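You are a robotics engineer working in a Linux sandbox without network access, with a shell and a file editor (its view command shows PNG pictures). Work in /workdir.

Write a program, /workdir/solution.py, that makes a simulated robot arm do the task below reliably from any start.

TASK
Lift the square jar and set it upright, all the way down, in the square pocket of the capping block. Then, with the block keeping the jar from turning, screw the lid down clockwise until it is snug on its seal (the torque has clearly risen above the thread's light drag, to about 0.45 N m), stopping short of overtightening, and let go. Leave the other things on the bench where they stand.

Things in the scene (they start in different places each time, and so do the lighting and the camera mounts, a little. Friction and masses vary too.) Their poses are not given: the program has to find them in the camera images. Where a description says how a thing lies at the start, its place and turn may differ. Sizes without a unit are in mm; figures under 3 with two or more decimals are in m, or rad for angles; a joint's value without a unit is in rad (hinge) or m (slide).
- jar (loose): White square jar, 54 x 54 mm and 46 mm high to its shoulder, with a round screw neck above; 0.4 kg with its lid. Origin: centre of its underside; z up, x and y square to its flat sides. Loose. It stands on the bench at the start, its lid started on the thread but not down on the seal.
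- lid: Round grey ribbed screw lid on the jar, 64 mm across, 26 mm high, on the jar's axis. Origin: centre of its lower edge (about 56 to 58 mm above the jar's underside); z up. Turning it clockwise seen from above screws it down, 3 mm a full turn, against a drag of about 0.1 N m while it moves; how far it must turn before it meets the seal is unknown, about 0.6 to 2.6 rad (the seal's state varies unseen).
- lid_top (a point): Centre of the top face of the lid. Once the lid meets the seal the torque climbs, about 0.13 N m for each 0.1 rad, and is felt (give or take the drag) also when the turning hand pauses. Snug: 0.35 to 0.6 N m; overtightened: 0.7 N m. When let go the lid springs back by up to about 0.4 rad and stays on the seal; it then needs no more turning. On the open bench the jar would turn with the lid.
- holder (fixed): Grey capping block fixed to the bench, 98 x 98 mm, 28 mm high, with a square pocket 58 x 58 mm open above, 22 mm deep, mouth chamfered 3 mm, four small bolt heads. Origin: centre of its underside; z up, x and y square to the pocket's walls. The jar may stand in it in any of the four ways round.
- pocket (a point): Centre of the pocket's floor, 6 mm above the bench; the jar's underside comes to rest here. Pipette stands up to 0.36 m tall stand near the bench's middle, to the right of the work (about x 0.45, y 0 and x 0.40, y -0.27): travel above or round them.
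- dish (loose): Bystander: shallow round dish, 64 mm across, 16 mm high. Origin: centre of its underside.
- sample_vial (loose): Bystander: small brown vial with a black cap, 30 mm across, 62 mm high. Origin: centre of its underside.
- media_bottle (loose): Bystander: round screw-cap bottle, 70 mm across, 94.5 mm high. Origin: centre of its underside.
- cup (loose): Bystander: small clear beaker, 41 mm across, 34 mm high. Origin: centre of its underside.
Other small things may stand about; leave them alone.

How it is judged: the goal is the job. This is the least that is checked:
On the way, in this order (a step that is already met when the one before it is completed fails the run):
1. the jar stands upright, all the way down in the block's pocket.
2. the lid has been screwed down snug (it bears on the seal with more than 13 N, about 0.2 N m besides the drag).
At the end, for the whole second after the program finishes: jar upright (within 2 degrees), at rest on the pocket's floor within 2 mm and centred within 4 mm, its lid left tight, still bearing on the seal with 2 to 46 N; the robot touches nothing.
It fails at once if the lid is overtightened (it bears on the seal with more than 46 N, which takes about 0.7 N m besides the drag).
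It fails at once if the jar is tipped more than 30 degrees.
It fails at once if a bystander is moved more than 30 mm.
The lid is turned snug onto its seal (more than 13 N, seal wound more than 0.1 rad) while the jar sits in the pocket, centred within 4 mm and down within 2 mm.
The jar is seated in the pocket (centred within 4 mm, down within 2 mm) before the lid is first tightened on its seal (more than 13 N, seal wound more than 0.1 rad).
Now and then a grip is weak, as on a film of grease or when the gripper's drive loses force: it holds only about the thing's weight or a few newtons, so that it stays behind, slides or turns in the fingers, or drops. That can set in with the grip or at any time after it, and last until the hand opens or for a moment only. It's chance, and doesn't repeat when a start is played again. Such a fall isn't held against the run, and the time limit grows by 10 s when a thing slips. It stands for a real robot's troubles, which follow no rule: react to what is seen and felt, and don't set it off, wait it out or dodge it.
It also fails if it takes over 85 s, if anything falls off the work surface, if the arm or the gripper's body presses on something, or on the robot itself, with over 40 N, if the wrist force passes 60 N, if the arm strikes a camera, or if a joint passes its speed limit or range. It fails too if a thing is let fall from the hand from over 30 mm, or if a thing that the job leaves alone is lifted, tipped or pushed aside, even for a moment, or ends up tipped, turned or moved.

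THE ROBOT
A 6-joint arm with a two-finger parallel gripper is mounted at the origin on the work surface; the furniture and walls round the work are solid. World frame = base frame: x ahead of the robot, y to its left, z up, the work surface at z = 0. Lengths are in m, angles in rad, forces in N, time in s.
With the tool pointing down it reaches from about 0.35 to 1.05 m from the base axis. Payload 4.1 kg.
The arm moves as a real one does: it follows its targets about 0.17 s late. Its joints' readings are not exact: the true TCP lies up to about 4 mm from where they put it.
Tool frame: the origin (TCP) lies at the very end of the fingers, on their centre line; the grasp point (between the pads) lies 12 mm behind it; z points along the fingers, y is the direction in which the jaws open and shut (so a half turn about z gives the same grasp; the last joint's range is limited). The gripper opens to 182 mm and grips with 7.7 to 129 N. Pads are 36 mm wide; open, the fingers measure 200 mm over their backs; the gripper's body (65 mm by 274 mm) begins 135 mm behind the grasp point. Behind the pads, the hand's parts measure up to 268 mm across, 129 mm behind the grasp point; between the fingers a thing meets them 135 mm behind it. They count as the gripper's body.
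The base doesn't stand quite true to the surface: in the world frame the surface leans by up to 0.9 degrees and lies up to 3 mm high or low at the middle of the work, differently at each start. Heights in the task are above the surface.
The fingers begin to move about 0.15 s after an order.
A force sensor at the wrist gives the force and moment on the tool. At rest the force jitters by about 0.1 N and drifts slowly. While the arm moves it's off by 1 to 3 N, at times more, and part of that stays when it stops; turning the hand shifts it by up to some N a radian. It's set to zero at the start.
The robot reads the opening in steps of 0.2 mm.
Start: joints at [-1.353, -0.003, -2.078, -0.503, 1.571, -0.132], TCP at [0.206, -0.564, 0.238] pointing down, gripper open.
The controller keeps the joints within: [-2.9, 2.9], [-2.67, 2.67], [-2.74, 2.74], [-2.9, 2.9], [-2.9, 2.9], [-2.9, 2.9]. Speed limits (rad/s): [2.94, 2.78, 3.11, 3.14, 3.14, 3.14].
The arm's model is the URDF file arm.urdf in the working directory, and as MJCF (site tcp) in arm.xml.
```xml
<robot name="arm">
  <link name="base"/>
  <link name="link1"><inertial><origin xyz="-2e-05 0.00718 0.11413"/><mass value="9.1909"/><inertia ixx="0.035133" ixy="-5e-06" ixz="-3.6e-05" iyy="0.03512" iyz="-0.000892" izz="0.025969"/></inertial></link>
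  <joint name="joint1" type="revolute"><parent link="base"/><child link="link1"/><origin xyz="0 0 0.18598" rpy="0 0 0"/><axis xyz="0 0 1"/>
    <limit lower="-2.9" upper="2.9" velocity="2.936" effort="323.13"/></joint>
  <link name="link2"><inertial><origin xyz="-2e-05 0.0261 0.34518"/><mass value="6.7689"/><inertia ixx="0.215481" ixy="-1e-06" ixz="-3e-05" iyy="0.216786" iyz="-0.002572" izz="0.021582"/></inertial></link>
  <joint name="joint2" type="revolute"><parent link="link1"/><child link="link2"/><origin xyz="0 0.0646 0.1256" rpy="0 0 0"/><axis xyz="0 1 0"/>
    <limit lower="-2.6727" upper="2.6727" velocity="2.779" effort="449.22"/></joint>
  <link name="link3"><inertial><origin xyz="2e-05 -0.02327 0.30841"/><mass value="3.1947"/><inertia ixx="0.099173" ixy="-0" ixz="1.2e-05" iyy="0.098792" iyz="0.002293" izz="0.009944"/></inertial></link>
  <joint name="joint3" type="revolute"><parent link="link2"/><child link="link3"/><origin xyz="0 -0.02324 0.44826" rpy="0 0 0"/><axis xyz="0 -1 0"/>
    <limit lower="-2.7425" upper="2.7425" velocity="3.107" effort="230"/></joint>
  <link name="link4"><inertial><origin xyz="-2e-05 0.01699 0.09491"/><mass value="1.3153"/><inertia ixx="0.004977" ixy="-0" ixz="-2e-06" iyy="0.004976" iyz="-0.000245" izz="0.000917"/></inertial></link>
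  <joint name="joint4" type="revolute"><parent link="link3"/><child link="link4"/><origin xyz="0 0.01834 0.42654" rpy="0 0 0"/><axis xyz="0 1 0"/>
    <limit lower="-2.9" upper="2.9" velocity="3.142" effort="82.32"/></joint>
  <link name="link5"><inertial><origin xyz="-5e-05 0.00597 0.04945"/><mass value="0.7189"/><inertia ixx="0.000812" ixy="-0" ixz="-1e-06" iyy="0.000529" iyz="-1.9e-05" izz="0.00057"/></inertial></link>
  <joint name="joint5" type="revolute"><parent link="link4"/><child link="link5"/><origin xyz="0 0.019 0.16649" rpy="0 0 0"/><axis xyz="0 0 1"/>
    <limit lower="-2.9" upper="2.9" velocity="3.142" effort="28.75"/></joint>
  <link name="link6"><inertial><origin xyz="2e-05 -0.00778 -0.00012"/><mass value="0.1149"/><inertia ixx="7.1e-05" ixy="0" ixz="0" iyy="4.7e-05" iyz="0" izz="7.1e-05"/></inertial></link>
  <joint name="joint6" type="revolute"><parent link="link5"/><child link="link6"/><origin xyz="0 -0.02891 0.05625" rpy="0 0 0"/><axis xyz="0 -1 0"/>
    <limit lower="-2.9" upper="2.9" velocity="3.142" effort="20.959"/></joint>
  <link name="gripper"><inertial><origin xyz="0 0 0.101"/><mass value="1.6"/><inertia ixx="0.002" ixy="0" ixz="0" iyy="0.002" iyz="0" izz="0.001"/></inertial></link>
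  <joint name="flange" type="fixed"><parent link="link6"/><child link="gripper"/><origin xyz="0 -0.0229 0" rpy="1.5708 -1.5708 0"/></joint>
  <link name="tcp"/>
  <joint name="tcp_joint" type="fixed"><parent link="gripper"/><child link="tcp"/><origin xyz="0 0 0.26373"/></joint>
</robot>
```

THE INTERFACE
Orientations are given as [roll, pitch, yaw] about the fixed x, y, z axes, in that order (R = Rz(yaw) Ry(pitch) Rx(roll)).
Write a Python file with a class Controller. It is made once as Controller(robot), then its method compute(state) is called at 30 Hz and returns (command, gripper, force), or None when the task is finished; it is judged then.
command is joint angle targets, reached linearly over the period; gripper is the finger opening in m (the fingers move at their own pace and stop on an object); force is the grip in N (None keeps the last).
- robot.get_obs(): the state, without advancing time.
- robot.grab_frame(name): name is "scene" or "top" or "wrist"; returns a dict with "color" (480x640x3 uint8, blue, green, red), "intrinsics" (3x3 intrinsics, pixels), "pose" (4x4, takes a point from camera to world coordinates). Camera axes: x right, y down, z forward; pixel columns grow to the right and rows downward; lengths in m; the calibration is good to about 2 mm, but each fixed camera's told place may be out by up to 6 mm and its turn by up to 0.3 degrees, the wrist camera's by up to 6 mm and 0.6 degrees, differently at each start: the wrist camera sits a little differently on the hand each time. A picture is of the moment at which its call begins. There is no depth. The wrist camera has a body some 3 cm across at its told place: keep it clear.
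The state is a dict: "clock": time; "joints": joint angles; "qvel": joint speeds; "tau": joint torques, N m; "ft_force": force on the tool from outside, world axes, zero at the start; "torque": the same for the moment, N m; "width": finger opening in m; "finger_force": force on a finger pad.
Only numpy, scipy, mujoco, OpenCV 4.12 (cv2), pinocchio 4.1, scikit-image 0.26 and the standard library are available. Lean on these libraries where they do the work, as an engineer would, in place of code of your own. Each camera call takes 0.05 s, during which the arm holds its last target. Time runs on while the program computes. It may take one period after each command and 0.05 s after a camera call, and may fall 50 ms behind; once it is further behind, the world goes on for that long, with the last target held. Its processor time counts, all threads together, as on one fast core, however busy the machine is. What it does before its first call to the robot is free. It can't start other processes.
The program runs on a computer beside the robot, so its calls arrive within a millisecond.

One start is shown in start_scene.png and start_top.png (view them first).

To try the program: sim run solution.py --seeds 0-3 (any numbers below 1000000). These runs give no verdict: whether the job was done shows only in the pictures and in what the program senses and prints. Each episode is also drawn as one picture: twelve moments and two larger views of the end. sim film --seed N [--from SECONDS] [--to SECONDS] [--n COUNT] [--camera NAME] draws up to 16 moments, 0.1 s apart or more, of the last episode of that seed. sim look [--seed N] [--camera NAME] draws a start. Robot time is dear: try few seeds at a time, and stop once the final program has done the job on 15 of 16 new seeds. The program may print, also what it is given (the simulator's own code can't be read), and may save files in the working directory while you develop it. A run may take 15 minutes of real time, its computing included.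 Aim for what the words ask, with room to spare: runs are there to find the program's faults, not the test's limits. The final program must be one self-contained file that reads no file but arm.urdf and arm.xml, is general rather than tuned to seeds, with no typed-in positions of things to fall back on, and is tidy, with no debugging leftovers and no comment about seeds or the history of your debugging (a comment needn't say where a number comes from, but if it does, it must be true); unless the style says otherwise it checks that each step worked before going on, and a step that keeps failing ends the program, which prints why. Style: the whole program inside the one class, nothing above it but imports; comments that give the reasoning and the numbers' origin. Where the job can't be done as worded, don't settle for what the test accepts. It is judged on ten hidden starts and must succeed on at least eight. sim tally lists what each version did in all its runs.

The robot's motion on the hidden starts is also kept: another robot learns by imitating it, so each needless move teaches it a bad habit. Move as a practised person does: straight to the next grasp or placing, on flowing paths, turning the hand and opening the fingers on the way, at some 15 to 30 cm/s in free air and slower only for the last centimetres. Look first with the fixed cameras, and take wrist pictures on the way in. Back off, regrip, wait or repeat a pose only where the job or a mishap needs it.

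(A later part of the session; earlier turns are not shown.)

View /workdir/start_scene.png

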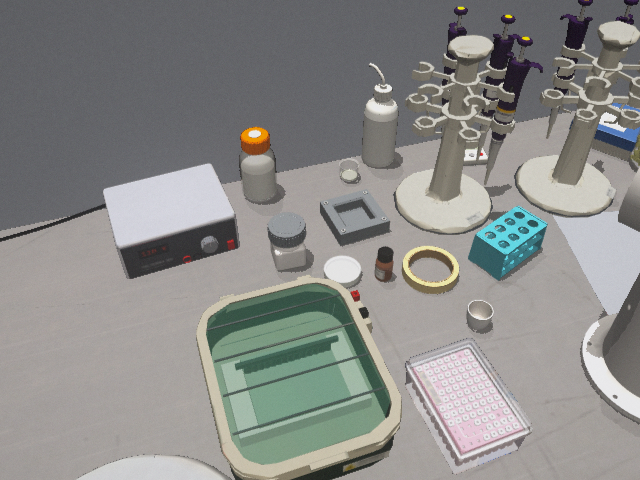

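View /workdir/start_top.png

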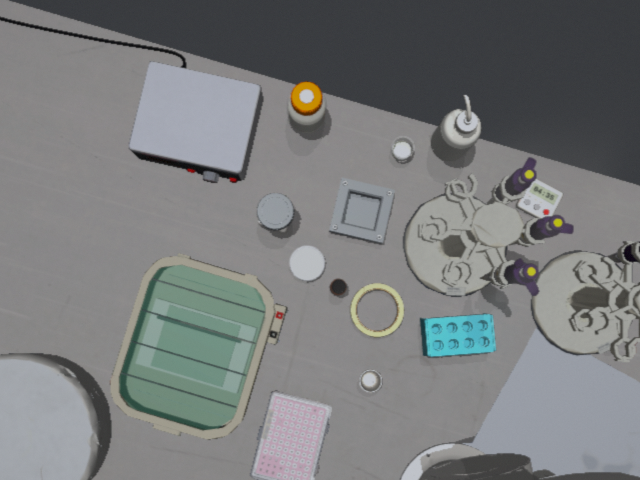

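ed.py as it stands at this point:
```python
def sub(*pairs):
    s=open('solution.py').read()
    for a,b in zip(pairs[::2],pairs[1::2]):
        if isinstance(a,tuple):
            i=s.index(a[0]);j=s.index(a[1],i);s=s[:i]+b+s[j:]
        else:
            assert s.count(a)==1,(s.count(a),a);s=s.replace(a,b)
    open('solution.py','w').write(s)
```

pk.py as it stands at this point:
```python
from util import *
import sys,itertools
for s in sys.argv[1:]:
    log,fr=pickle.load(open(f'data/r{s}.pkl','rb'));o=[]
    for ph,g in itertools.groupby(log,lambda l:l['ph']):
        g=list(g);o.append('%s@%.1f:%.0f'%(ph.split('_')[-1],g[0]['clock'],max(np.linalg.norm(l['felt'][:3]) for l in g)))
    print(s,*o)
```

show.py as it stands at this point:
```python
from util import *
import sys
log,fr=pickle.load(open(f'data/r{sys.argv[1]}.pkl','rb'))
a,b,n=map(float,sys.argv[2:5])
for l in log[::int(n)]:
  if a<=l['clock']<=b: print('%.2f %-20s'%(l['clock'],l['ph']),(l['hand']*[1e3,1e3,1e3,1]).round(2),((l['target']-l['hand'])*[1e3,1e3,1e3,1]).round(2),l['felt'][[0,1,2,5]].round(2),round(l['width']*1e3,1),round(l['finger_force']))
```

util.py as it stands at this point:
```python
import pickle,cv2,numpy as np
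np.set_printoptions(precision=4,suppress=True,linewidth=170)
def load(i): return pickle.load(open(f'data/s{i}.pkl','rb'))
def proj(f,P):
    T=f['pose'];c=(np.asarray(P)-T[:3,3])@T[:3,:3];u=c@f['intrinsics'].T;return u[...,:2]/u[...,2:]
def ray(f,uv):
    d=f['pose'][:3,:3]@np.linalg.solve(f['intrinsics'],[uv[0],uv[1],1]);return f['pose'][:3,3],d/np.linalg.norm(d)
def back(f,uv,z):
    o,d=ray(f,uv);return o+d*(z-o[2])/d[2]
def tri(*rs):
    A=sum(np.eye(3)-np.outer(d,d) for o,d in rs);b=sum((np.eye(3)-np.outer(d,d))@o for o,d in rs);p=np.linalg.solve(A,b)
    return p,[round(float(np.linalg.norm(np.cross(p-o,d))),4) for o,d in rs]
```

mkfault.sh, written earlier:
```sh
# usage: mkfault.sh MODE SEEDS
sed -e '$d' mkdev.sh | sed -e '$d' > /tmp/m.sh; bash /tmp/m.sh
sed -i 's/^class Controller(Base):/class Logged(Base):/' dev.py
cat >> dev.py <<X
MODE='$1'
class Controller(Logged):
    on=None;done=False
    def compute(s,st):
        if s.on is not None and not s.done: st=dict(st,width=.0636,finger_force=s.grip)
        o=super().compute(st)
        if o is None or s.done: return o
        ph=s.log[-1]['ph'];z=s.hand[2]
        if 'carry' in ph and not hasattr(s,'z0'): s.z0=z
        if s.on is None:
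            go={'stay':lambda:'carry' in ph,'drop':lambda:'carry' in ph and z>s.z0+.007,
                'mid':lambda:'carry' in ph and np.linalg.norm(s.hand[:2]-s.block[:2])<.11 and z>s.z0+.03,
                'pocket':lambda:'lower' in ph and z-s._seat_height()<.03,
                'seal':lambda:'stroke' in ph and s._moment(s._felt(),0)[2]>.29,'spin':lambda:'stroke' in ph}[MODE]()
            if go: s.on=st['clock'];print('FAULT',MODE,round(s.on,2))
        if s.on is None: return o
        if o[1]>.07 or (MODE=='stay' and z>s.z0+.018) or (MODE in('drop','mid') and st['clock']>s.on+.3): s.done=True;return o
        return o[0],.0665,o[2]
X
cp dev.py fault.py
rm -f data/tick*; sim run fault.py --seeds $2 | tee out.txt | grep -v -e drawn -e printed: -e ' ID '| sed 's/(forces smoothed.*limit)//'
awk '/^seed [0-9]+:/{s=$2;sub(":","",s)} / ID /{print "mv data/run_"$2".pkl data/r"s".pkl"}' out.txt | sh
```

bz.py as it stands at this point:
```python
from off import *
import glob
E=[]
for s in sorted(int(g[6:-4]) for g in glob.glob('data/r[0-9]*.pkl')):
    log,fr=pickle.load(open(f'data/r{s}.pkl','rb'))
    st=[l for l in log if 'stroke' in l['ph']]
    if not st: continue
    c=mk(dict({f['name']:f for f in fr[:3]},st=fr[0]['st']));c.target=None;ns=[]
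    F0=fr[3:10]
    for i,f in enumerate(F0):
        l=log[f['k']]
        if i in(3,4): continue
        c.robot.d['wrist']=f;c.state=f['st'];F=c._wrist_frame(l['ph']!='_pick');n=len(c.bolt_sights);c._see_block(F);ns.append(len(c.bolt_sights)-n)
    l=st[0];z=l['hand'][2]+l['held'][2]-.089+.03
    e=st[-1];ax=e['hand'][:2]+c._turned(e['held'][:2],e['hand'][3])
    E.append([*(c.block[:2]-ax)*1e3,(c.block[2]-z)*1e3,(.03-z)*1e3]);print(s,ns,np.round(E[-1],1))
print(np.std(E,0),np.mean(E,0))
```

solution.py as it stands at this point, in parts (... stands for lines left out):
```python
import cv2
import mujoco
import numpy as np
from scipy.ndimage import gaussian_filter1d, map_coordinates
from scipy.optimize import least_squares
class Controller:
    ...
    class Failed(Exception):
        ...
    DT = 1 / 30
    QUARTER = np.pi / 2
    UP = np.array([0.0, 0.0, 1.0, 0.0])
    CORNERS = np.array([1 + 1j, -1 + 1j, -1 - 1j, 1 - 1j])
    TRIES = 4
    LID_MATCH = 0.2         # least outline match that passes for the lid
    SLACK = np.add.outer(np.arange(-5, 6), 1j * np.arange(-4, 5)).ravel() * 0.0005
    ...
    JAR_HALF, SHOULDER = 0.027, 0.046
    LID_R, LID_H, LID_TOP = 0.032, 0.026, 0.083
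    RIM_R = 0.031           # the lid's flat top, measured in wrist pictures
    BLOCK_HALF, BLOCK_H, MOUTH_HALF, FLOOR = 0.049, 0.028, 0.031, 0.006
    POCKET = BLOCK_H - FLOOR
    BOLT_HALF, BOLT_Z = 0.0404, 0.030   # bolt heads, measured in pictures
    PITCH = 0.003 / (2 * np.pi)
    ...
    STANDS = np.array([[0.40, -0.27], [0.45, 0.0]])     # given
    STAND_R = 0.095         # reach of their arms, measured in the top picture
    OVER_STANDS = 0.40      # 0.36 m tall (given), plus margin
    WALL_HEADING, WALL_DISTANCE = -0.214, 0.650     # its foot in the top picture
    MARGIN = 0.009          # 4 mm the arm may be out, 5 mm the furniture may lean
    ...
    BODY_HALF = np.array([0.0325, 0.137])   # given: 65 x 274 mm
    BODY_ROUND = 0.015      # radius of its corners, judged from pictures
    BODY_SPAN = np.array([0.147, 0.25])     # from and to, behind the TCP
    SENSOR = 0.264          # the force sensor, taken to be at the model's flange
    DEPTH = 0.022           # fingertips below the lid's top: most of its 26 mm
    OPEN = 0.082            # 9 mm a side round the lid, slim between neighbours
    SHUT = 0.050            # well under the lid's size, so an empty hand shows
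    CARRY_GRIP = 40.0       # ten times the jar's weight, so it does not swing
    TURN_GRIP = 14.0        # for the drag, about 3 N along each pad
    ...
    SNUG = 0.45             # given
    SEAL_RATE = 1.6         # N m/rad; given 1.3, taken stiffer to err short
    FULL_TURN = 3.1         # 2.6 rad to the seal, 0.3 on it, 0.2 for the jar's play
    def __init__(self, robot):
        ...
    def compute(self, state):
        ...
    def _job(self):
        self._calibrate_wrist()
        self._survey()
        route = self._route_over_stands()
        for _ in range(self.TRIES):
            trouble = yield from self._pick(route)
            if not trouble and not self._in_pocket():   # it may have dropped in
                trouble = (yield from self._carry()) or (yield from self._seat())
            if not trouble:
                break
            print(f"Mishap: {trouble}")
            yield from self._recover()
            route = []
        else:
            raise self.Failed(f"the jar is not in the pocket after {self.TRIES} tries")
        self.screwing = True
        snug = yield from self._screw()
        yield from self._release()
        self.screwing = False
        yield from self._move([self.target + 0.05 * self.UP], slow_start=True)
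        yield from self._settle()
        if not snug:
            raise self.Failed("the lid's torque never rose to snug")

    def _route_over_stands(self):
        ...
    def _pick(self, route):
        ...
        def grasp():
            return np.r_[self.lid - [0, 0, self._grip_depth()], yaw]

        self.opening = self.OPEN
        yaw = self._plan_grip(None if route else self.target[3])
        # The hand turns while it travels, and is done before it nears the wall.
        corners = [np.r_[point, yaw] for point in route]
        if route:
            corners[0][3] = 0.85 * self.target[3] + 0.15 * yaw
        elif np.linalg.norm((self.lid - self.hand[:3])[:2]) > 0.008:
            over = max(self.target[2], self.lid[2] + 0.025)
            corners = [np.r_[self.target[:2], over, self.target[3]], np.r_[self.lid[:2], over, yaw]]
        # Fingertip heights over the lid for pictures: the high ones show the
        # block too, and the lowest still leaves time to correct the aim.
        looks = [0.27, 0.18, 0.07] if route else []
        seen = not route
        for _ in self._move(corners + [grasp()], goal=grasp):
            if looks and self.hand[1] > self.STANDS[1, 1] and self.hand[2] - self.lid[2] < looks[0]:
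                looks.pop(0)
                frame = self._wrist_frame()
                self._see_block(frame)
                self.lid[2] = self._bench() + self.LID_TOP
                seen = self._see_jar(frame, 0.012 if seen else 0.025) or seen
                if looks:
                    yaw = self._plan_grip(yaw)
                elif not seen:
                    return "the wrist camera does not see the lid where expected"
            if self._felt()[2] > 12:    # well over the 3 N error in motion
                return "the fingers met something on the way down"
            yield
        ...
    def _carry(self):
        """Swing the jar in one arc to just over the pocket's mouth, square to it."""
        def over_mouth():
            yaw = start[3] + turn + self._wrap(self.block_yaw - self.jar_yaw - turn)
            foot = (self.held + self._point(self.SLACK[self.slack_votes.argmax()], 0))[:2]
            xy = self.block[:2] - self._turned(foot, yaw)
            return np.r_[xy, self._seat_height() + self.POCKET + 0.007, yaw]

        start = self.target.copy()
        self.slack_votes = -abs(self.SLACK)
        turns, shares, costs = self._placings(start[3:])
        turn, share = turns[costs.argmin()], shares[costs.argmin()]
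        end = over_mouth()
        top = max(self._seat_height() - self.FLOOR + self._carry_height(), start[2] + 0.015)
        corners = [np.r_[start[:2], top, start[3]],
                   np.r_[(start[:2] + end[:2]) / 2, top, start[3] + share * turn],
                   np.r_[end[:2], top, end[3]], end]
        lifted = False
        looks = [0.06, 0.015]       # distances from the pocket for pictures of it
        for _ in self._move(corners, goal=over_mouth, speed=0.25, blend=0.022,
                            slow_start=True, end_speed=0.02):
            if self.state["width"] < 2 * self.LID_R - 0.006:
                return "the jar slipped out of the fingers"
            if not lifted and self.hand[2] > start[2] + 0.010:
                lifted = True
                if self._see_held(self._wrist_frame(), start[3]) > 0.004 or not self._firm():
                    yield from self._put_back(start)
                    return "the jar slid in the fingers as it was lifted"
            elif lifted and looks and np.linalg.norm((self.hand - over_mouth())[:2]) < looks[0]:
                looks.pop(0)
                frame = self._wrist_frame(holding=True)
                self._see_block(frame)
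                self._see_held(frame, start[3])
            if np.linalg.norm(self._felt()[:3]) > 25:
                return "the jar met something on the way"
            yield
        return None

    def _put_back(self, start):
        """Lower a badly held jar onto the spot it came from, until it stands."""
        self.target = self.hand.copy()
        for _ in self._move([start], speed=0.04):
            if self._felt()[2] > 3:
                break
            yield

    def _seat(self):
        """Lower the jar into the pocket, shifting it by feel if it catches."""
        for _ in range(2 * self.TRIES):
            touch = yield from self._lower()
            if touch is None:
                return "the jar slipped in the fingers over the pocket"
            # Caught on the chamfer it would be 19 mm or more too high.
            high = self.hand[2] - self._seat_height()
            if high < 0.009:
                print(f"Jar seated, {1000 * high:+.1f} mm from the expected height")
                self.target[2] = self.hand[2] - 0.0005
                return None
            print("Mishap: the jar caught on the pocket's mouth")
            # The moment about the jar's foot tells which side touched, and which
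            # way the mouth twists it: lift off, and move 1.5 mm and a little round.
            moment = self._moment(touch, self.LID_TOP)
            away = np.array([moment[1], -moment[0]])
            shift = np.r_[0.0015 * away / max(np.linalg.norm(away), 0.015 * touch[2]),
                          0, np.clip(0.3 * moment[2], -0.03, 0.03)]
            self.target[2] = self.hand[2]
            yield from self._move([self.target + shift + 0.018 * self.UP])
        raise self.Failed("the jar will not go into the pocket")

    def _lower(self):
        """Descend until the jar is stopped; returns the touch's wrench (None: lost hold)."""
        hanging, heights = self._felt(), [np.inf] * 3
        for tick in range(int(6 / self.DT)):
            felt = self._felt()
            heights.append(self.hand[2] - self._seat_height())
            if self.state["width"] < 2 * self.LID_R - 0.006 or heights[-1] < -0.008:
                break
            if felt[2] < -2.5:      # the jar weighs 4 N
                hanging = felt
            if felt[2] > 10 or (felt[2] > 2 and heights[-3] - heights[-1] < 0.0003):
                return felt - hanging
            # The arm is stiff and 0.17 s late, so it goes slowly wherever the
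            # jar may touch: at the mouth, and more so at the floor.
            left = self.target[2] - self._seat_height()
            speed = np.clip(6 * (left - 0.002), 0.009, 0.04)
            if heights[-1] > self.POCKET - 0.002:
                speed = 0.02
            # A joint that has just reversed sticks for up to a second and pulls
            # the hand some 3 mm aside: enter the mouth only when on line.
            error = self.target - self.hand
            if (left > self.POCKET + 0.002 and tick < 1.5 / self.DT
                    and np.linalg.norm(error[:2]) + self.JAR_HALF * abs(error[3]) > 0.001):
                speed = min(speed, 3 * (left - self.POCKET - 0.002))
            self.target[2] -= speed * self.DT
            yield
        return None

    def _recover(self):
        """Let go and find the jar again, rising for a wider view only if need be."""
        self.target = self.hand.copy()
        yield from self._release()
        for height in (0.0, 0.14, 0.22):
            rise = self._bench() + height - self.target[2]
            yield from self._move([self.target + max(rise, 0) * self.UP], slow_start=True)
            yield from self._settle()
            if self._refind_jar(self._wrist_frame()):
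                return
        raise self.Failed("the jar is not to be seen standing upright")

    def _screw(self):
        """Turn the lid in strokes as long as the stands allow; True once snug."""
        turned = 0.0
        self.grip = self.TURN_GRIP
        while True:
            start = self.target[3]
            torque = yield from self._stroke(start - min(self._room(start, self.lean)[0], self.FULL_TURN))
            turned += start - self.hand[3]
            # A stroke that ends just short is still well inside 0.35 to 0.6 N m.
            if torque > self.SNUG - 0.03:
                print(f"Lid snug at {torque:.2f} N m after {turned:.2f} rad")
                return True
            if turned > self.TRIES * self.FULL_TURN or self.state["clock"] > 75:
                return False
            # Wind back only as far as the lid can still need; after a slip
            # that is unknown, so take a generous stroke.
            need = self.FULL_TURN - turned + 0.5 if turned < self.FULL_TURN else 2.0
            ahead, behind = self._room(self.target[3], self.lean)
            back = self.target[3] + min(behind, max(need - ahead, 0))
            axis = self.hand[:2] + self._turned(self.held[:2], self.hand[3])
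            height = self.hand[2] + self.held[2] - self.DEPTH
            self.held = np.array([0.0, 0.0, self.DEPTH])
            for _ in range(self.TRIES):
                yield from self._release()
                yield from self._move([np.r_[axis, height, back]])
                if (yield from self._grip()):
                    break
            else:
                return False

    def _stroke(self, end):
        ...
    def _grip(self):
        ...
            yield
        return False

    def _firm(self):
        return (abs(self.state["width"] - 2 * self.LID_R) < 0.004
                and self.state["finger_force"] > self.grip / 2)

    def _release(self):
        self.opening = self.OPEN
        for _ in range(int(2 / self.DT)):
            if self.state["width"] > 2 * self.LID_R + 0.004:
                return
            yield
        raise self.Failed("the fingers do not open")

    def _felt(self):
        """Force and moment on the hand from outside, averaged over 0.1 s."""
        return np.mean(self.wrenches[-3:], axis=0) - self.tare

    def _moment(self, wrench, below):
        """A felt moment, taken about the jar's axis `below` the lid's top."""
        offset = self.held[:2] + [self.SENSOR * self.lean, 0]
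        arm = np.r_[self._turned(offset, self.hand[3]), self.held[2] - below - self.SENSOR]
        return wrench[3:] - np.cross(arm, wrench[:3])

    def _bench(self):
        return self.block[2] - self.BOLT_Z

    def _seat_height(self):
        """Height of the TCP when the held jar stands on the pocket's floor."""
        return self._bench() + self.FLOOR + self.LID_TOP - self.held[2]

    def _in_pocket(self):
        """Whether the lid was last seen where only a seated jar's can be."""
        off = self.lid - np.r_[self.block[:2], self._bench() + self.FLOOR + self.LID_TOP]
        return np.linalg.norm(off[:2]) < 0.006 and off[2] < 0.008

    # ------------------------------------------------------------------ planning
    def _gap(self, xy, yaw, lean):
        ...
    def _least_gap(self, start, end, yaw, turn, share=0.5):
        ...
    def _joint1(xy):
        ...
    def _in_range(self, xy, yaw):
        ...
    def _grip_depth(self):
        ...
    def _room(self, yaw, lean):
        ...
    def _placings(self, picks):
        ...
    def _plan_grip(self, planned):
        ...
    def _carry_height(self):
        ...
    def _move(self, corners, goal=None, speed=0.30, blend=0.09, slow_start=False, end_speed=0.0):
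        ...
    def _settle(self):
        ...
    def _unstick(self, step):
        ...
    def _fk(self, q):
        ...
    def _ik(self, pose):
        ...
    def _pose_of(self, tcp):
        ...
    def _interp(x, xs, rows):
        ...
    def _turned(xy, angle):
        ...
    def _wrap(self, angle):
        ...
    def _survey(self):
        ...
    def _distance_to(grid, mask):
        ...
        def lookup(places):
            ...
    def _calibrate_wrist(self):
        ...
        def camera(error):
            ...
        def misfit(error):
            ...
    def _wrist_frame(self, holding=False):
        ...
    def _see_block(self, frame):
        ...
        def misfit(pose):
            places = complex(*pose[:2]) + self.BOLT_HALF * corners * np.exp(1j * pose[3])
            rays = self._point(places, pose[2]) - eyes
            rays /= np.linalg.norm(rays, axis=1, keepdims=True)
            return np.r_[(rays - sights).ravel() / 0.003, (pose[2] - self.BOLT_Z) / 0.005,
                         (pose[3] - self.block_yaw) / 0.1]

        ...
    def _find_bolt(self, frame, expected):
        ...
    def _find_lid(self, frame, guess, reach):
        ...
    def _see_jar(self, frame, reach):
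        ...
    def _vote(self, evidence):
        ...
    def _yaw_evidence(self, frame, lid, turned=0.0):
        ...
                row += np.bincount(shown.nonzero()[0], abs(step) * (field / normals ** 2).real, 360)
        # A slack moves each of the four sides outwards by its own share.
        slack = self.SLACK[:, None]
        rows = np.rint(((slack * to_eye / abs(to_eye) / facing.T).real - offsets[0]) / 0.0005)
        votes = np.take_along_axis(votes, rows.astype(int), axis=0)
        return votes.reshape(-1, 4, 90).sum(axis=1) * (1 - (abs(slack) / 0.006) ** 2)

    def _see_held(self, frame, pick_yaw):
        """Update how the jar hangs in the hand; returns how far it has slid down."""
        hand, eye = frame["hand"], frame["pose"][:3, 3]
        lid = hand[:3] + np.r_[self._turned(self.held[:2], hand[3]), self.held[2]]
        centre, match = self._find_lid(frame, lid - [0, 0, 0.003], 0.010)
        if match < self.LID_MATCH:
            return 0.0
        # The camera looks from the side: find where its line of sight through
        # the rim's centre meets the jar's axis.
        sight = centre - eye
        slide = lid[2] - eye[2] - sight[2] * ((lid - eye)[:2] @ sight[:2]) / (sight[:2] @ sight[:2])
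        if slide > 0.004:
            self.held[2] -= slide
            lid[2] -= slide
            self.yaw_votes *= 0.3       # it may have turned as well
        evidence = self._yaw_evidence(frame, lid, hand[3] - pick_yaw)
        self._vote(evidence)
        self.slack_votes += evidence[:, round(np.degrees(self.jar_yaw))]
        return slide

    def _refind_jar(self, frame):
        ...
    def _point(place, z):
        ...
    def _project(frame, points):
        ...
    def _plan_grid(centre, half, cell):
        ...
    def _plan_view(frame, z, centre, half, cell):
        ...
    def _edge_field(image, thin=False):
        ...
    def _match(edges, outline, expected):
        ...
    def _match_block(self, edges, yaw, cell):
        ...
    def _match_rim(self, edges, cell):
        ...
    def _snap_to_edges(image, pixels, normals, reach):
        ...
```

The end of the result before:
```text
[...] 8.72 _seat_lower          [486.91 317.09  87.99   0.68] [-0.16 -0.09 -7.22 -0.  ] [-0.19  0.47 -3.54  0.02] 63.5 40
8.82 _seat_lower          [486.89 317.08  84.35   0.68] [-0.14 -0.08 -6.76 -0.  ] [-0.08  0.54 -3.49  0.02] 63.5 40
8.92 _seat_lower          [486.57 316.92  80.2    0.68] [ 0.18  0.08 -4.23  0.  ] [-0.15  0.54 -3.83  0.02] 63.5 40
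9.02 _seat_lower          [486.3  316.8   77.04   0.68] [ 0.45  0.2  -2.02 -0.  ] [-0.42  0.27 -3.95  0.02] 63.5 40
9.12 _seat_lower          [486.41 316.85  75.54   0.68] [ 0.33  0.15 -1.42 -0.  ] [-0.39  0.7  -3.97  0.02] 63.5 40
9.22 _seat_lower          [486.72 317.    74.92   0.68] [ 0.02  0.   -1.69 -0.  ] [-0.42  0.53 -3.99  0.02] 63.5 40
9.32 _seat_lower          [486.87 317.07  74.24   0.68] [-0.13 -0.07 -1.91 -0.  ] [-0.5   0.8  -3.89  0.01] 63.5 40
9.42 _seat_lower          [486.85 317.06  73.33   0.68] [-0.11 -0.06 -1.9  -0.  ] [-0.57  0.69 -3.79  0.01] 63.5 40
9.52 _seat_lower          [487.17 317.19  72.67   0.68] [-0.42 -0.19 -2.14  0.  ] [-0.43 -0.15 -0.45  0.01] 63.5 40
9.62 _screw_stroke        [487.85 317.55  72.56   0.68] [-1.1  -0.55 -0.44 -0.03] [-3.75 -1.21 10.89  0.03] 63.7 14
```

```bash
cd /workdir && python3 - <<'E'
from ed import sub
sub('''                return "the fingers met something on the way down"
''','''                self.target = self.hand.copy()
                return "the fingers met something on the way down"
''',
'''                return "the jar met something on the way"
''','''                self.target = self.hand.copy()
                return "the jar met something on the way"
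''',
'''            if self.state["width"] < 2 * self.LID_R - 0.006:
                return "the jar slipped out''','''            if self._empty():
                return "the jar slipped out''',
('    def _put_back(','            print("Mishap: the jar caught'),
'''    def _put_back(self, start):
        """Lower a badly held jar onto the spot it came from, until it stands."""
        yield from self._move([np.r_[start[:2], self.target[2], start[3]]])
        yield from self._settle()
        if not self._empty():
            self._see_slide(self._wrist_frame())
            yield from self._lower(0.0)

    def _seat(self):
        """Lower the jar into the pocket, shifting it by feel if it catches."""
        for _ in range(2 * self.TRIES):
            touch = yield from self._lower(self.FLOOR)
            if touch is None:
                return "the jar slipped in the fingers over the pocket"
            # Caught on the chamfer, the hand stops 19 mm or more too high; but it
            # also stops high if the jar has slid down to the floor by itself.
            if self.hand[2] - self._rest_height(self.FLOOR) > 0.005:
                self._see_slide(self._wrist_frame())
            high = self.hand[2] - self._rest_height(self.FLOOR)
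            if high < 0.009:
                print(f"Jar seated, {1000 * high:+.1f} mm from the expected height")
                return None
''',
'''            self.target[2] = self.hand[2]
            yield from self._move([self.target + shift''','''            yield from self._move([self.target + shift''',
('    def _lower(','            speed = np.clip(6'),
'''    def _lower(self, level):
        """Lower the jar towards a floor at `level` over the bench until it is stopped.

        Returns the touch's force and moment, or None if the hold is lost.
        """
        hanging, heights = self._felt(), [np.inf] * 3
        for tick in range(int(6 / self.DT)):
            felt = self._felt()
            heights.append(self.hand[2] - self._rest_height(level))
            if self._empty() or heights[-1] < -0.008:
                break
            if felt[2] < -2.5:      # the jar weighs 4 N
                hanging = felt
            if self._felt(1)[2] > 10 or (felt[2] > 2 and heights[-3] - heights[-1] < 0.0003):
                self.target[2] = self.hand[2] - 0.0005      # just enough to stay down
                return self._felt(1) - hanging
            if heights[-1] <= self.POCKET < heights[-2]:
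                self._see_slide(self._wrist_frame())        # or it would land early, and hard
            # The arm is stiff and 0.17 s late, so it goes slowly wherever the
            # jar may touch: at the mouth, and more so at the floor.
            left = self.target[2] - self._rest_height(level)
''',
'''        self.target = self.hand.copy()
        yield from self._release()
        for height''','''        yield from self._release()
        for height''',
'self._seat_height() + self.POCKET + 0.007','self._rest_height(self.BLOCK_H) + 0.007',
'self._seat_height() - self.FLOOR + self._carry_height()','self._rest_height(self._carry_height())',
('    def _seat_height(','    def _in_pocket'),
'''    def _rest_height(self, level):
        """Height of the TCP when the held jar's underside is `level` over the bench."""
        return self._bench() + level + self.LID_TOP - self.held[2]

''',
('    def _felt(','    def _moment'),
'''    def _felt(self, periods=3):
        """Force and moment on the hand from outside, averaged over the last periods."""
        return np.mean(self.wrenches[-periods:], axis=0) - self.tare

''',
'''    def _release(self):
''','''    def _empty(self):
        return self.state["width"] < 2 * self.LID_R - 0.006

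    def _release(self):
''',
('    def _see_held(','        self._vote(evidence)\n        self.slack'),
'''    def _held_lid(self, hand):
        """Where the held lid's top is for a pose of the hand."""
        return hand[:3] + np.r_[self._turned(self.held[:2], hand[3]), self.held[2]]

    def _see_slide(self, frame):
        """Update how low the lid is held; returns how far it has slid down."""
        eye, before = frame["pose"][:3, 3], self.held[2]
        for _ in range(3):      # a lid far below its expected height is only roughly found
            lid = self._held_lid(frame["hand"])
            centre, match = self._find_lid(frame, lid - [0, 0, 0.003], 0.010)
            # The camera looks from the side: find where its line of sight through
            # the rim's centre meets the jar's axis. That is good to 2 or 3 mm.
            sight = centre - eye
            slide = lid[2] - eye[2] - sight[2] * ((lid - eye)[:2] @ sight[:2]) / (sight[:2] @ sight[:2])
            if match < self.LID_MATCH or slide < 0.004:
                break
            self.held[2] = max(self.held[2] - slide, 0.0)
        return before - self.held[2]

    def _see_held(self, frame, pick_yaw):
        """Update how the jar hangs in the hand; returns whether it has slid."""
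        slid = self._see_slide(frame) > 0
        if slid:
            self.yaw_votes *= 0.3       # it may have turned as well
        evidence = self._yaw_evidence(frame, self._held_lid(frame["hand"]), frame["hand"][3] - pick_yaw)
''',
'''        return slide

    def _refind''','''        return slid

    def _refind''',
'start[3]) > 0.004 or not','start[3]) or not',
'''            axis = self.hand[:2] + self._turned(self.held[:2], self.hand[3])
            height = self.hand[2] + self.held[2] - self.DEPTH
''','''            lid = self._held_lid(self.hand)
''',
'np.r_[axis, height, back]','np.r_[lid - self.held, back]')
s=open('mkfault.sh').read()
s=s.replace("s._seat_height()","s._rest_height(s.FLOOR)").replace("MODE in('drop','mid') and st['clock']>s.on+.3)","st['clock']>s.on+dict(drop=.3,mid=.2,pocket=.2,late=.15,slide=.02,slide2=.02).get(MODE,99))")
s=s.replace("'seal':","'late':lambda:'lower' in ph and z-s._rest_height(s.FLOOR)<.021,'slide':lambda:'carry' in ph and z>s.z0+.0003,'slide2':lambda:'carry' in ph and z>s.z0+.045,'seal':")
open('mkfault.sh','w').write(s)
E
grep -n _seat_height solution.py; bash mkfault.sh stay 120; bash mkfault.sh pocket 124; bash mkfault.sh late 125; bash mkfault.sh slide 126;  python3 pk.py 120 124 125 126
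```

```text
seed 120: ran (20.86 s, 0.14 s of it while the program computed)
  peaks : {'wrist_N': 14.14, 'joint_speed': 0.32}
    FAULT stay 6.04
    Mishap: the jar slid in the fingers as it was lifted
    Jar seated, +6.1 mm from the expected height
    Lid snug at 0.46 N m after 1.37 rad
1 run
seed 124: stopped at 8.62 s: the force at the wrist passed 60 N (8.62 s, 0.23 s of it while the program computed)
  peaks : {'wrist_N': 61.1, 'joint_speed': 0.28}
    FAULT pocket 8.06
    Mishap: the jar slipped in the fingers over the pocket
1 run
seed 125: ran (17.1 s, 0.1 s of it while the program computed)
  peaks : {'wrist_N': 51.92, 'joint_speed': 0.62}
    FAULT late 9.25
    Jar seated, -6.9 mm from the expected height
    Lid snug at 0.45 N m after 2.37 rad
1 run
seed 126: ran (23.68 s, 0.15 s of it while the program computed)
  peaks : {'wrist_N': 11.53, 'joint_speed': 0.53}
    FAULT slide 6.3
    Mishap: the jar slid in the fingers as it was lifted
    Jar seated, +0.8 mm from the expected height
    Lid snug at 0.45 N m after 2.74 rad
1 run
120 pick@0.0:3 grip@5.7:1 carry@6.0:2 move@6.5:2 settle@6.7:1 release@6.9:0 settle@7.2:0 pick@7.4:1 grip@8.3:1 carry@8.6:6 lower@10.9:4 stroke@12.2:10 release@12.9:7 move@13.1:3 grip@13.7:1 stroke@14.1:7 release@14.8:8 move@15.0:2 grip@15.6:1 stroke@15.9:3 release@16.7:4 move@16.9:1 grip@17.5:1 stroke@17.8:8 release@18.5:7 move@18.7:2 settle@19.4:1 @19.6:1
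mv: cannot stat 'data/run_5647a7.pkl': No such file or directory
Traceback (most recent call last):
  File "/workdir/pk.py", line 4, in <module>
    log,fr=pickle.load(open(f'data/r{s}.pkl','rb'));o=[]
                       ~~~~^^^^^^^^^^^^^^^^^^^^^^^
FileNotFoundError: [Errno 2] No such file or directory: 'data/r124.pkl'
```

```bash
cd /workdir && python3 pk.py 125 126; python3 show.py 125 9.2 10.8 1; python3 - <<'E'
from util import *
for s in(125,120,126):
  log,fr=pickle.load(open(f'data/r{s}.pkl','rb'));p=None
  for l in log:
    k=str(l['held'])+str(l['block'])
    if k!=p: print(s,round(l['clock'],2),l['ph'],k);p=k
E
sim film --seed 124 --from 7.9 --to 8.62 --n 8 --camera wrist
```

```text
125 pick@0.0:3 grip@6.1:1 carry@6.4:6 lower@8.6:5 stroke@9.6:36 release@11.8:22 move@12.0:7 grip@13.4:8 stroke@13.7:14 release@14.7:14 move@14.9:6 settle@15.6:1 @15.8:1
126 pick@0.0:2 grip@5.7:1 carry@6.0:5 move@6.5:5 settle@6.7:3 lower@6.8:5 release@8.2:10 settle@8.4:3 pick@8.7:1 grip@9.2:2 carry@9.5:5 lower@11.3:4 stroke@12.8:12 release@13.9:8 move@14.1:3 grip@15.0:5 stroke@15.3:9 release@16.6:8 move@16.8:2 grip@17.6:2 stroke@18.0:9 release@19.2:9 move@19.4:3 grip@20.3:1 stroke@20.6:11 release@21.3:9 move@21.5:3 settle@22.2:1 @22.4:1
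9.25 _seat_lower          [514.67 199.16  86.57   2.12] [ 0.26  0.04 -2.53 -0.  ] [ 0.55 -0.58 -4.16  0.  ] 63.5 40
9.28 _seat_lower          [514.6  199.14  85.96   2.12] [ 0.33  0.06 -3.26 -0.  ] [ 0.48 -0.51 -4.29  0.  ] 63.6 40
9.32 _seat_lower          [514.57 199.13  85.45   2.12] [ 0.35  0.07 -4.08 -0.  ] [ 0.35 -0.49 -4.45  0.  ] 63.6 40
9.35 _seat_lower          [514.63 199.14  85.02   2.12] [ 0.29  0.06 -4.98 -0.  ] [ 0.32 -0.38 -4.5   0.01] 63.6 40
9.38 _seat_lower          [514.8  199.18  84.58   2.12] [ 0.13  0.02 -5.88 -0.  ] [ 0.25 -0.46 -4.27  0.01] 63.6 40
9.42 _seat_lower          [515.03 199.23  84.05   2.12] [-0.1  -0.03 -6.67 -0.  ] [ 0.05 -0.6  -2.78  0.01] 63.6 40
9.45 _seat_lower          [515.46 199.33  83.5    2.12] [-0.53 -0.13 -7.46 -0.  ] [-0.04 -0.67 -1.09  0.  ] 65.3 0
9.48 _seat_lower          [515.77 199.41  82.71   2.12] [-0.84 -0.21 -8.01 -0.  ] [ 0.06 -0.66  0.47  0.  ] 65.9 0
9.52 _seat_lower          [515.87 199.43  81.62   2.12] [-0.95 -0.23 -8.18 -0.  ] [ 0.3  -0.54  0.52 -0.01] 66.2 0
9.55 _seat_lower          [515.82 199.41  80.31   2.12] [-0.89 -0.21 -7.87 -0.  ] [ 0.52 -0.45  0.29 -0.01] 66.4 0
9.58 _seat_lower          [515.68 199.36  78.87   2.12] [-0.75 -0.16 -7.24 -0.  ] [-0.16 -0.6   1.13 -0.01] 65.5 1
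9.62 _screw_stroke        [515.94 199.28  77.8    2.12] [-1.01 -0.08 -0.5  -0.01] [-5.83 -3.89 15.68  0.01] 63.2 40
9.70 _screw_stroke        [517.87 198.94  76.53   2.12] [-2.93  0.25  0.77 -0.02] [-6.56 -5.45 22.6   0.03] 63.7 14
9.73 _screw_stroke        [517.92 198.97  75.77   2.12] [-2.98  0.22  1.53 -0.03] [-6.48 -6.54 29.87  0.05] 63.7 14
9.77 _screw_stroke        [517.87 198.96  75.59   2.12] [-2.92  0.22  1.71 -0.06] [-1.26 -4.76 23.42  0.05] 63.7 14
9.80 _screw_stroke        [517.87 198.95  75.59   2.12] [-2.91  0.22  1.71 -0.08] [-1.2  -4.64 24.58  0.08] 63.7 14
9.83 _screw_stroke        [517.85 198.95  75.65   2.11] [-2.88  0.21  1.65 -0.11] [-1.22 -4.91 22.57  0.11] 63.7 14
9.87 _screw_stroke        [517.8  198.94  75.75   2.1 ] [-2.82  0.21  1.55 -0.13] [-1.05 -4.78 17.53  0.13] 63.7 14
9.90 _screw_stroke        [517.58 198.86  75.74   2.08] [-2.59  0.26  1.56 -0.15] [-0.42 -4.84 12.4   0.14] 63.7 14
9.93 _screw_stroke        [517.39 198.8   75.74   2.06] [-2.39  0.31  1.56 -0.17] [ 0.34 -5.02  9.21  0.15] 63.7 14
9.97 _screw_stroke        [517.23 198.76  75.74   2.04] [-2.22  0.34  1.56 -0.18] [ 0.72 -5.59  9.12  0.15] 63.7 14
10.00 _screw_stroke        [517.11 198.73  75.74   2.01] [-2.09  0.36  1.56 -0.19] [ 0.67 -6.23  9.04  0.17] 63.7 14
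10.03 _screw_stroke        [517.02 198.7   75.73   1.98] [-1.99  0.36  1.56 -0.2 ] [ 0.56 -6.7   8.82  0.18] 63.7 14
10.07 _screw_stroke        [516.95 198.69  75.71   1.95] [-1.91  0.36  1.57 -0.2 ] [ 0.33 -7.01  8.86  0.18] 63.7 14
10.10 _screw_stroke        [516.89 198.67  75.69   1.91] [-1.85  0.36  1.6  -0.21] [-0.26 -7.22  9.55  0.18] 63.7 14
10.13 _screw_stroke        [516.84 198.66  75.66   1.88] [-1.79  0.35  1.62 -0.21] [-1.4  -7.45 10.54  0.18] 63.7 14
10.17 _screw_stroke        [516.79 198.66  75.64   1.84] [-1.73  0.34  1.64 -0.21] [-2.72 -7.65 11.89  0.18] 63.7 14
10.20 _screw_stroke        [516.75 198.66  75.63   1.81] [-1.69  0.33  1.65 -0.2 ] [-4.04 -7.58 12.83  0.2 ] 63.7 14
10.23 _screw_stroke        [516.72 198.66  75.61   1.77] [-1.65  0.31  1.67 -0.19] [-4.74 -7.42 13.22  0.2 ] 63.7 14
10.27 _screw_stroke        [516.7  198.66  75.61   1.74] [-1.63  0.3   1.68 -0.19] [-4.97 -6.93 13.    0.2 ] 63.7 14
10.30 _screw_stroke        [516.68 198.66  75.59   1.7 ] [-1.6   0.28  1.69 -0.2 ] [-4.85 -6.7  12.59  0.2 ] 63.7 14
10.33 _screw_stroke        [516.66 198.66  75.58   1.67] [-1.59  0.26  1.7  -0.19] [-4.75 -6.4  12.2   0.2 ] 63.7 14
10.37 _screw_stroke        [516.64 198.66  75.57   1.64] [-1.56  0.25  1.72 -0.19] [-4.74 -6.36 11.97  0.2 ] 63.7 14
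10.40 _screw_stroke        [516.63 198.66  75.55   1.61] [-1.54  0.23  1.73 -0.2 ] [-4.74 -6.1  11.77  0.19] 63.7 14
10.43 _screw_stroke        [516.61 198.66  75.54   1.57] [-1.52  0.21  1.74 -0.2 ] [-4.7  -5.86 11.65  0.19] 63.7 14
10.47 _screw_stroke        [516.59 198.67  75.53   1.54] [-1.5   0.18  1.76 -0.2 ] [-4.91 -5.64 11.56  0.19] 63.7 14
10.50 _screw_stroke        [516.54 198.67  75.49   1.5 ] [-1.45  0.16  1.79 -0.2 ] [-5.75 -5.53 11.91  0.19] 63.7 14
10.53 _screw_stroke        [516.48 198.67  75.46   1.47] [-1.4   0.14  1.82 -0.2 ] [-7.   -5.39 12.85  0.19] 63.7 14
10.57 _screw_stroke        [516.43 198.68  75.43   1.43] [-1.34  0.12  1.86 -0.2 ] [-8.69 -5.39 14.23  0.2 ] 63.7 14
10.60 _screw_stroke        [516.38 198.69  75.4    1.4 ] [-1.29  0.1   1.88 -0.19] [-10.17  -5.23  15.69   0.2 ] 63.7 14
10.63 _screw_stroke        [516.32 198.7   75.36   1.37] [-1.24  0.07  1.92 -0.19] [-11.76  -5.12  17.02   0.2 ] 63.7 14
10.67 _screw_stroke        [516.28 198.71  75.34   1.33] [-1.2   0.04  1.95 -0.19] [-13.2   -4.52  18.48   0.2 ] 63.7 14
10.70 _screw_stroke        [516.23 198.72  75.31   1.3 ] [-1.15  0.01  1.97 -0.2 ] [-14.65  -4.15  19.8    0.19] 63.7 14
10.73 _screw_stroke        [516.18 198.74  75.28   1.27] [-1.11 -0.02  2.   -0.2 ] [-16.31  -3.71  21.3    0.19] 63.7 14
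10.77 _screw_stroke        [516.14 198.76  75.26   1.23] [-1.07 -0.05  2.03 -0.2 ] [-18.05  -3.4   22.66   0.2 ] 63.7 14
10.80 _screw_stroke        [516.09 198.77  75.23   1.2 ] [-1.02 -0.09  2.05 -0.19] [-19.64  -2.73  24.18   0.21] 63.7 14
125 0.0 _pick None[0.508 0.198 0.03 ]
125 4.22 _pick None[0.5146 0.1992 0.0303]
125 4.73 _pick None[0.5127 0.1995 0.0297]
125 6.43 _carry [-0.0001  0.0005  0.0216][0.5127 0.1995 0.0297]
125 8.32 _carry [-0.0001  0.0005  0.0216][0.515  0.1991 0.029 ]
125 9.62 _screw_stroke [-0.0001  0.0005  0.0034][0.515  0.1991 0.029 ]
125 11.8 _screw_release [0.    0.    0.022][0.515  0.1991 0.029 ]
120 0.0 _pick None[0.598 0.148 0.03 ]
120 3.92 _pick None[0.6011 0.159  0.0325]
120 4.38 _pick None[0.6    0.1603 0.0298]
120 4.86 _pick None[0.598  0.1588 0.0293]
120 6.04 _carry [-0.001   0.0006  0.0216][0.598  0.1588 0.0293]
120 6.53 _carry_put_back_move [-0.001   0.0006  0.002 ][0.598  0.1588 0.0293]
120 8.59 _carry [-0.0001  0.0007  0.0218][0.598  0.1588 0.0293]
120 10.12 _carry [-0.0001  0.0007  0.0218][0.6029 0.1537 0.0235]
120 10.57 _carry [-0.0001  0.0007  0.0218][0.6026 0.1558 0.0235]
120 12.93 _screw_release [0.    0.    0.022][0.6026 0.1558 0.0235]
126 0.0 _pick None[0.552 0.17  0.03 ]
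126 3.93 _pick None[0.5546 0.1725 0.0306]
126 4.35 _pick None[0.5533 0.1731 0.0308]
126 4.8 _pick None[0.5525 0.1734 0.0315]
126 5.98 _carry [-0.0005  0.0003  0.0216][0.5525 0.1734 0.0315]
126 6.85 _carry_put_back_lower [-0.0005  0.0003  0.01  ][0.5525 0.1734 0.0315]
126 9.5 _carry [0.0002 0.0005 0.0226][0.5525 0.1734 0.0315]
126 10.88 _carry [0.0002 0.0005 0.0226][0.5529 0.172  0.0317]
126 13.92 _screw_release [0.    0.    0.022][0.5529 0.172  0.0317]
picture: /workdir/pics/part_5_124.png
```

View /workdir/pics/part_5_124.png

```bash
cd /workdir && rm data/r122.pkl; python3 - <<'E'
s=open('bz.py').read()
s=s.replace("F0=fr[3:10]","F0=fr[3:8]+[f for f in fr if log[min(f['k'],len(log)-1)]['ph']=='_carry'][-2:]")
open('bz.py','w').write(s)
E
cp solution.py keep.py; python3 bz.py | awk '{printf "%s:%s ", $1, $(NF-1)} END{print; }' | tail -c 700
for v in "0.003, (pose[2] - self.BOLT_Z) / 0.002" "0.003, (pose[2] - self.block[2]) / (0.005 if self.held is None and len(self.bolt_sights)<5 else 0.001)" "0.003, (pose[2] - self.block[2]) / 0.002" "0.003, np.full(16,pose[2] - self.BOLT_Z) / 0.012"; do python3 - "$v" <<'E'
import sys
s=open('keep.py').read().replace("0.003, (pose[2] - self.BOLT_Z) / 0.005",sys.argv[1]);open('solution.py','w').write(s)
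E
echo "$v"; python3 bz.py > o.txt; tail -1 o.txt; grep -E '^(4|100|120) ' o.txt; done; cp keep.py solution.py
```

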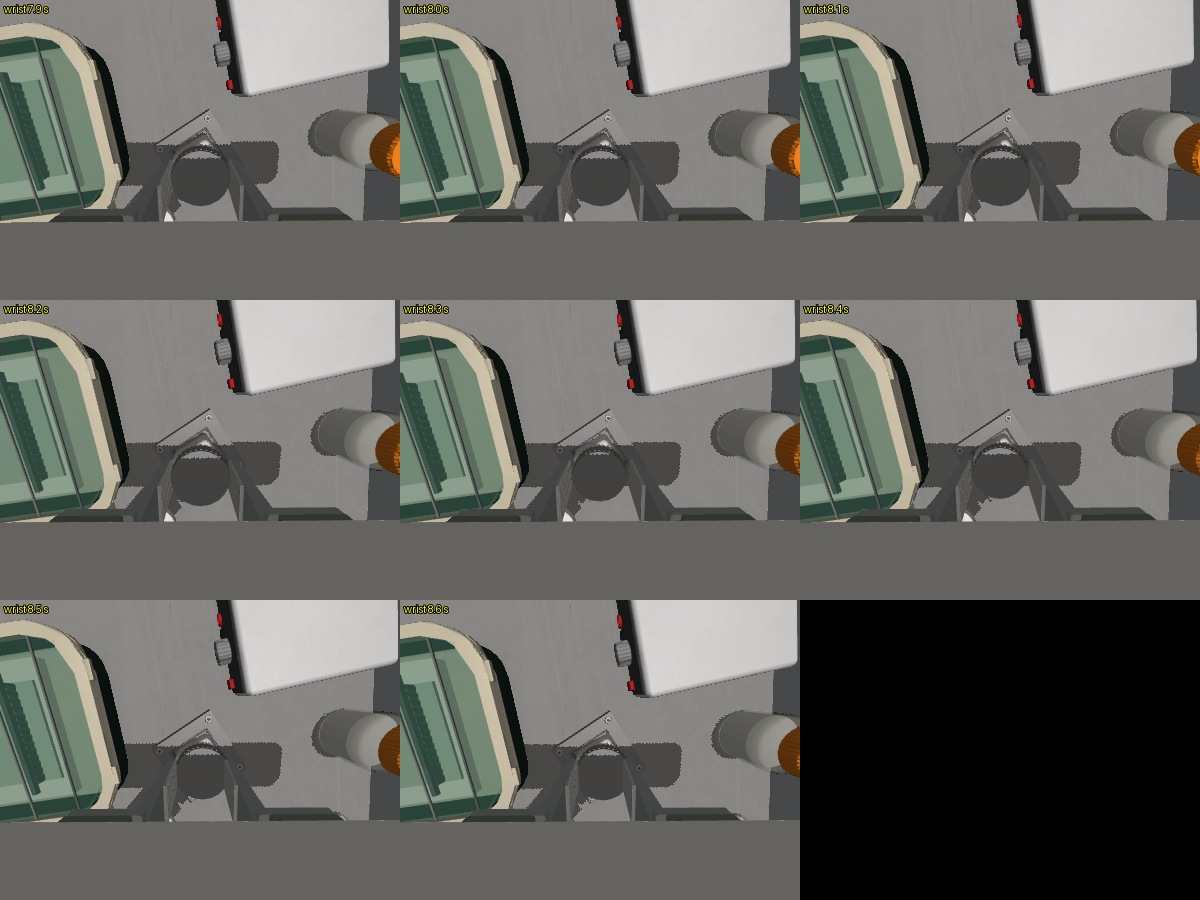

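```text
0:1.4 1:0.5 2:0.2 3:0.6 4:-4.8 5:-3. 6:0. 7:-1.6 8:0.5 10:1.7 23:0.2 28:-0.9 31:1.5 33:-2.1 34:-1.3 100:-3.9 101:0.4 102:0.8 103:-1.1 104:2.3 105:-1. 106:-3. 107:-0.8 108:3.1 109:1.3 110:0.3 111:1.1 112:-0.5 113:1.1 120:-6.1 121:0.7 123:-0.4 125:6.9 126:-0.8 [0.8016:-0.0131 [0.8016 0.7639 2.2774 2.9667] [ 0.0475 -0.472  -0.0131 -0.6161]
0.003, (pose[2] - self.BOLT_Z) / 0.002
[0.7569 0.7624 2.2976 2.9667] [ 0.0395 -0.4918 -0.1852 -0.6161]
4 [3, 4, 0, 0, 1] [ 0.2  0.1 -5.3 -5.5]
100 [4, 2, 0, 0, 1] [0.2 0.3 3.4 5.1]
120 [4, 3, 2, 2, 2] [-0.5 -0.8 -5.6  0.4]
0.003, (pose[2] - self.block[2]) / (0.005 if self.held is None and len(self.bolt_sights)<5 else 0.001)
[0.7655 0.8119 2.2836 2.9667] [ 0.0428 -0.4931 -0.0036 -0.6161]
4 [3, 4, 0, 0, 1] [ 0.2  0.1 -5.1 -5.5]
100 [4, 2, 0, 0, 1] [0.3 0.2 1.9 5.1]
120 [4, 3, 2, 1, 2] [-0.4 -0.8 -4.1  0.4]
0.003, (pose[2] - self.block[2]) / 0.002
[0.7639 0.8011 2.1937 2.9667] [ 0.0458 -0.4777  0.1449 -0.6161]
4 [3, 4, 0, 0, 1] [ 0.2  0.2 -4.8 -5.5]
100 [4, 2, 0, 0, 1] [0.3 0.3 2.7 5.1]
120 [4, 3, 2, 1, 2] [-0.5 -0.9 -5.4  0.4]
0.003, np.full(16,pose[2] - self.BOLT_Z) / 0.012
[0.7701 0.7697 2.1965 2.9667] [ 0.0358 -0.4779 -0.1454 -0.6161]
4 [3, 4, 0, 0, 1] [ 0.2  0.1 -5.1 -5.5]
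100 [4, 2, 0, 0, 1] [0.3 0.3 3.1 5.1]
120 [4, 3, 2, 2, 2] [-0.4 -0.7 -4.5  0.4]
```

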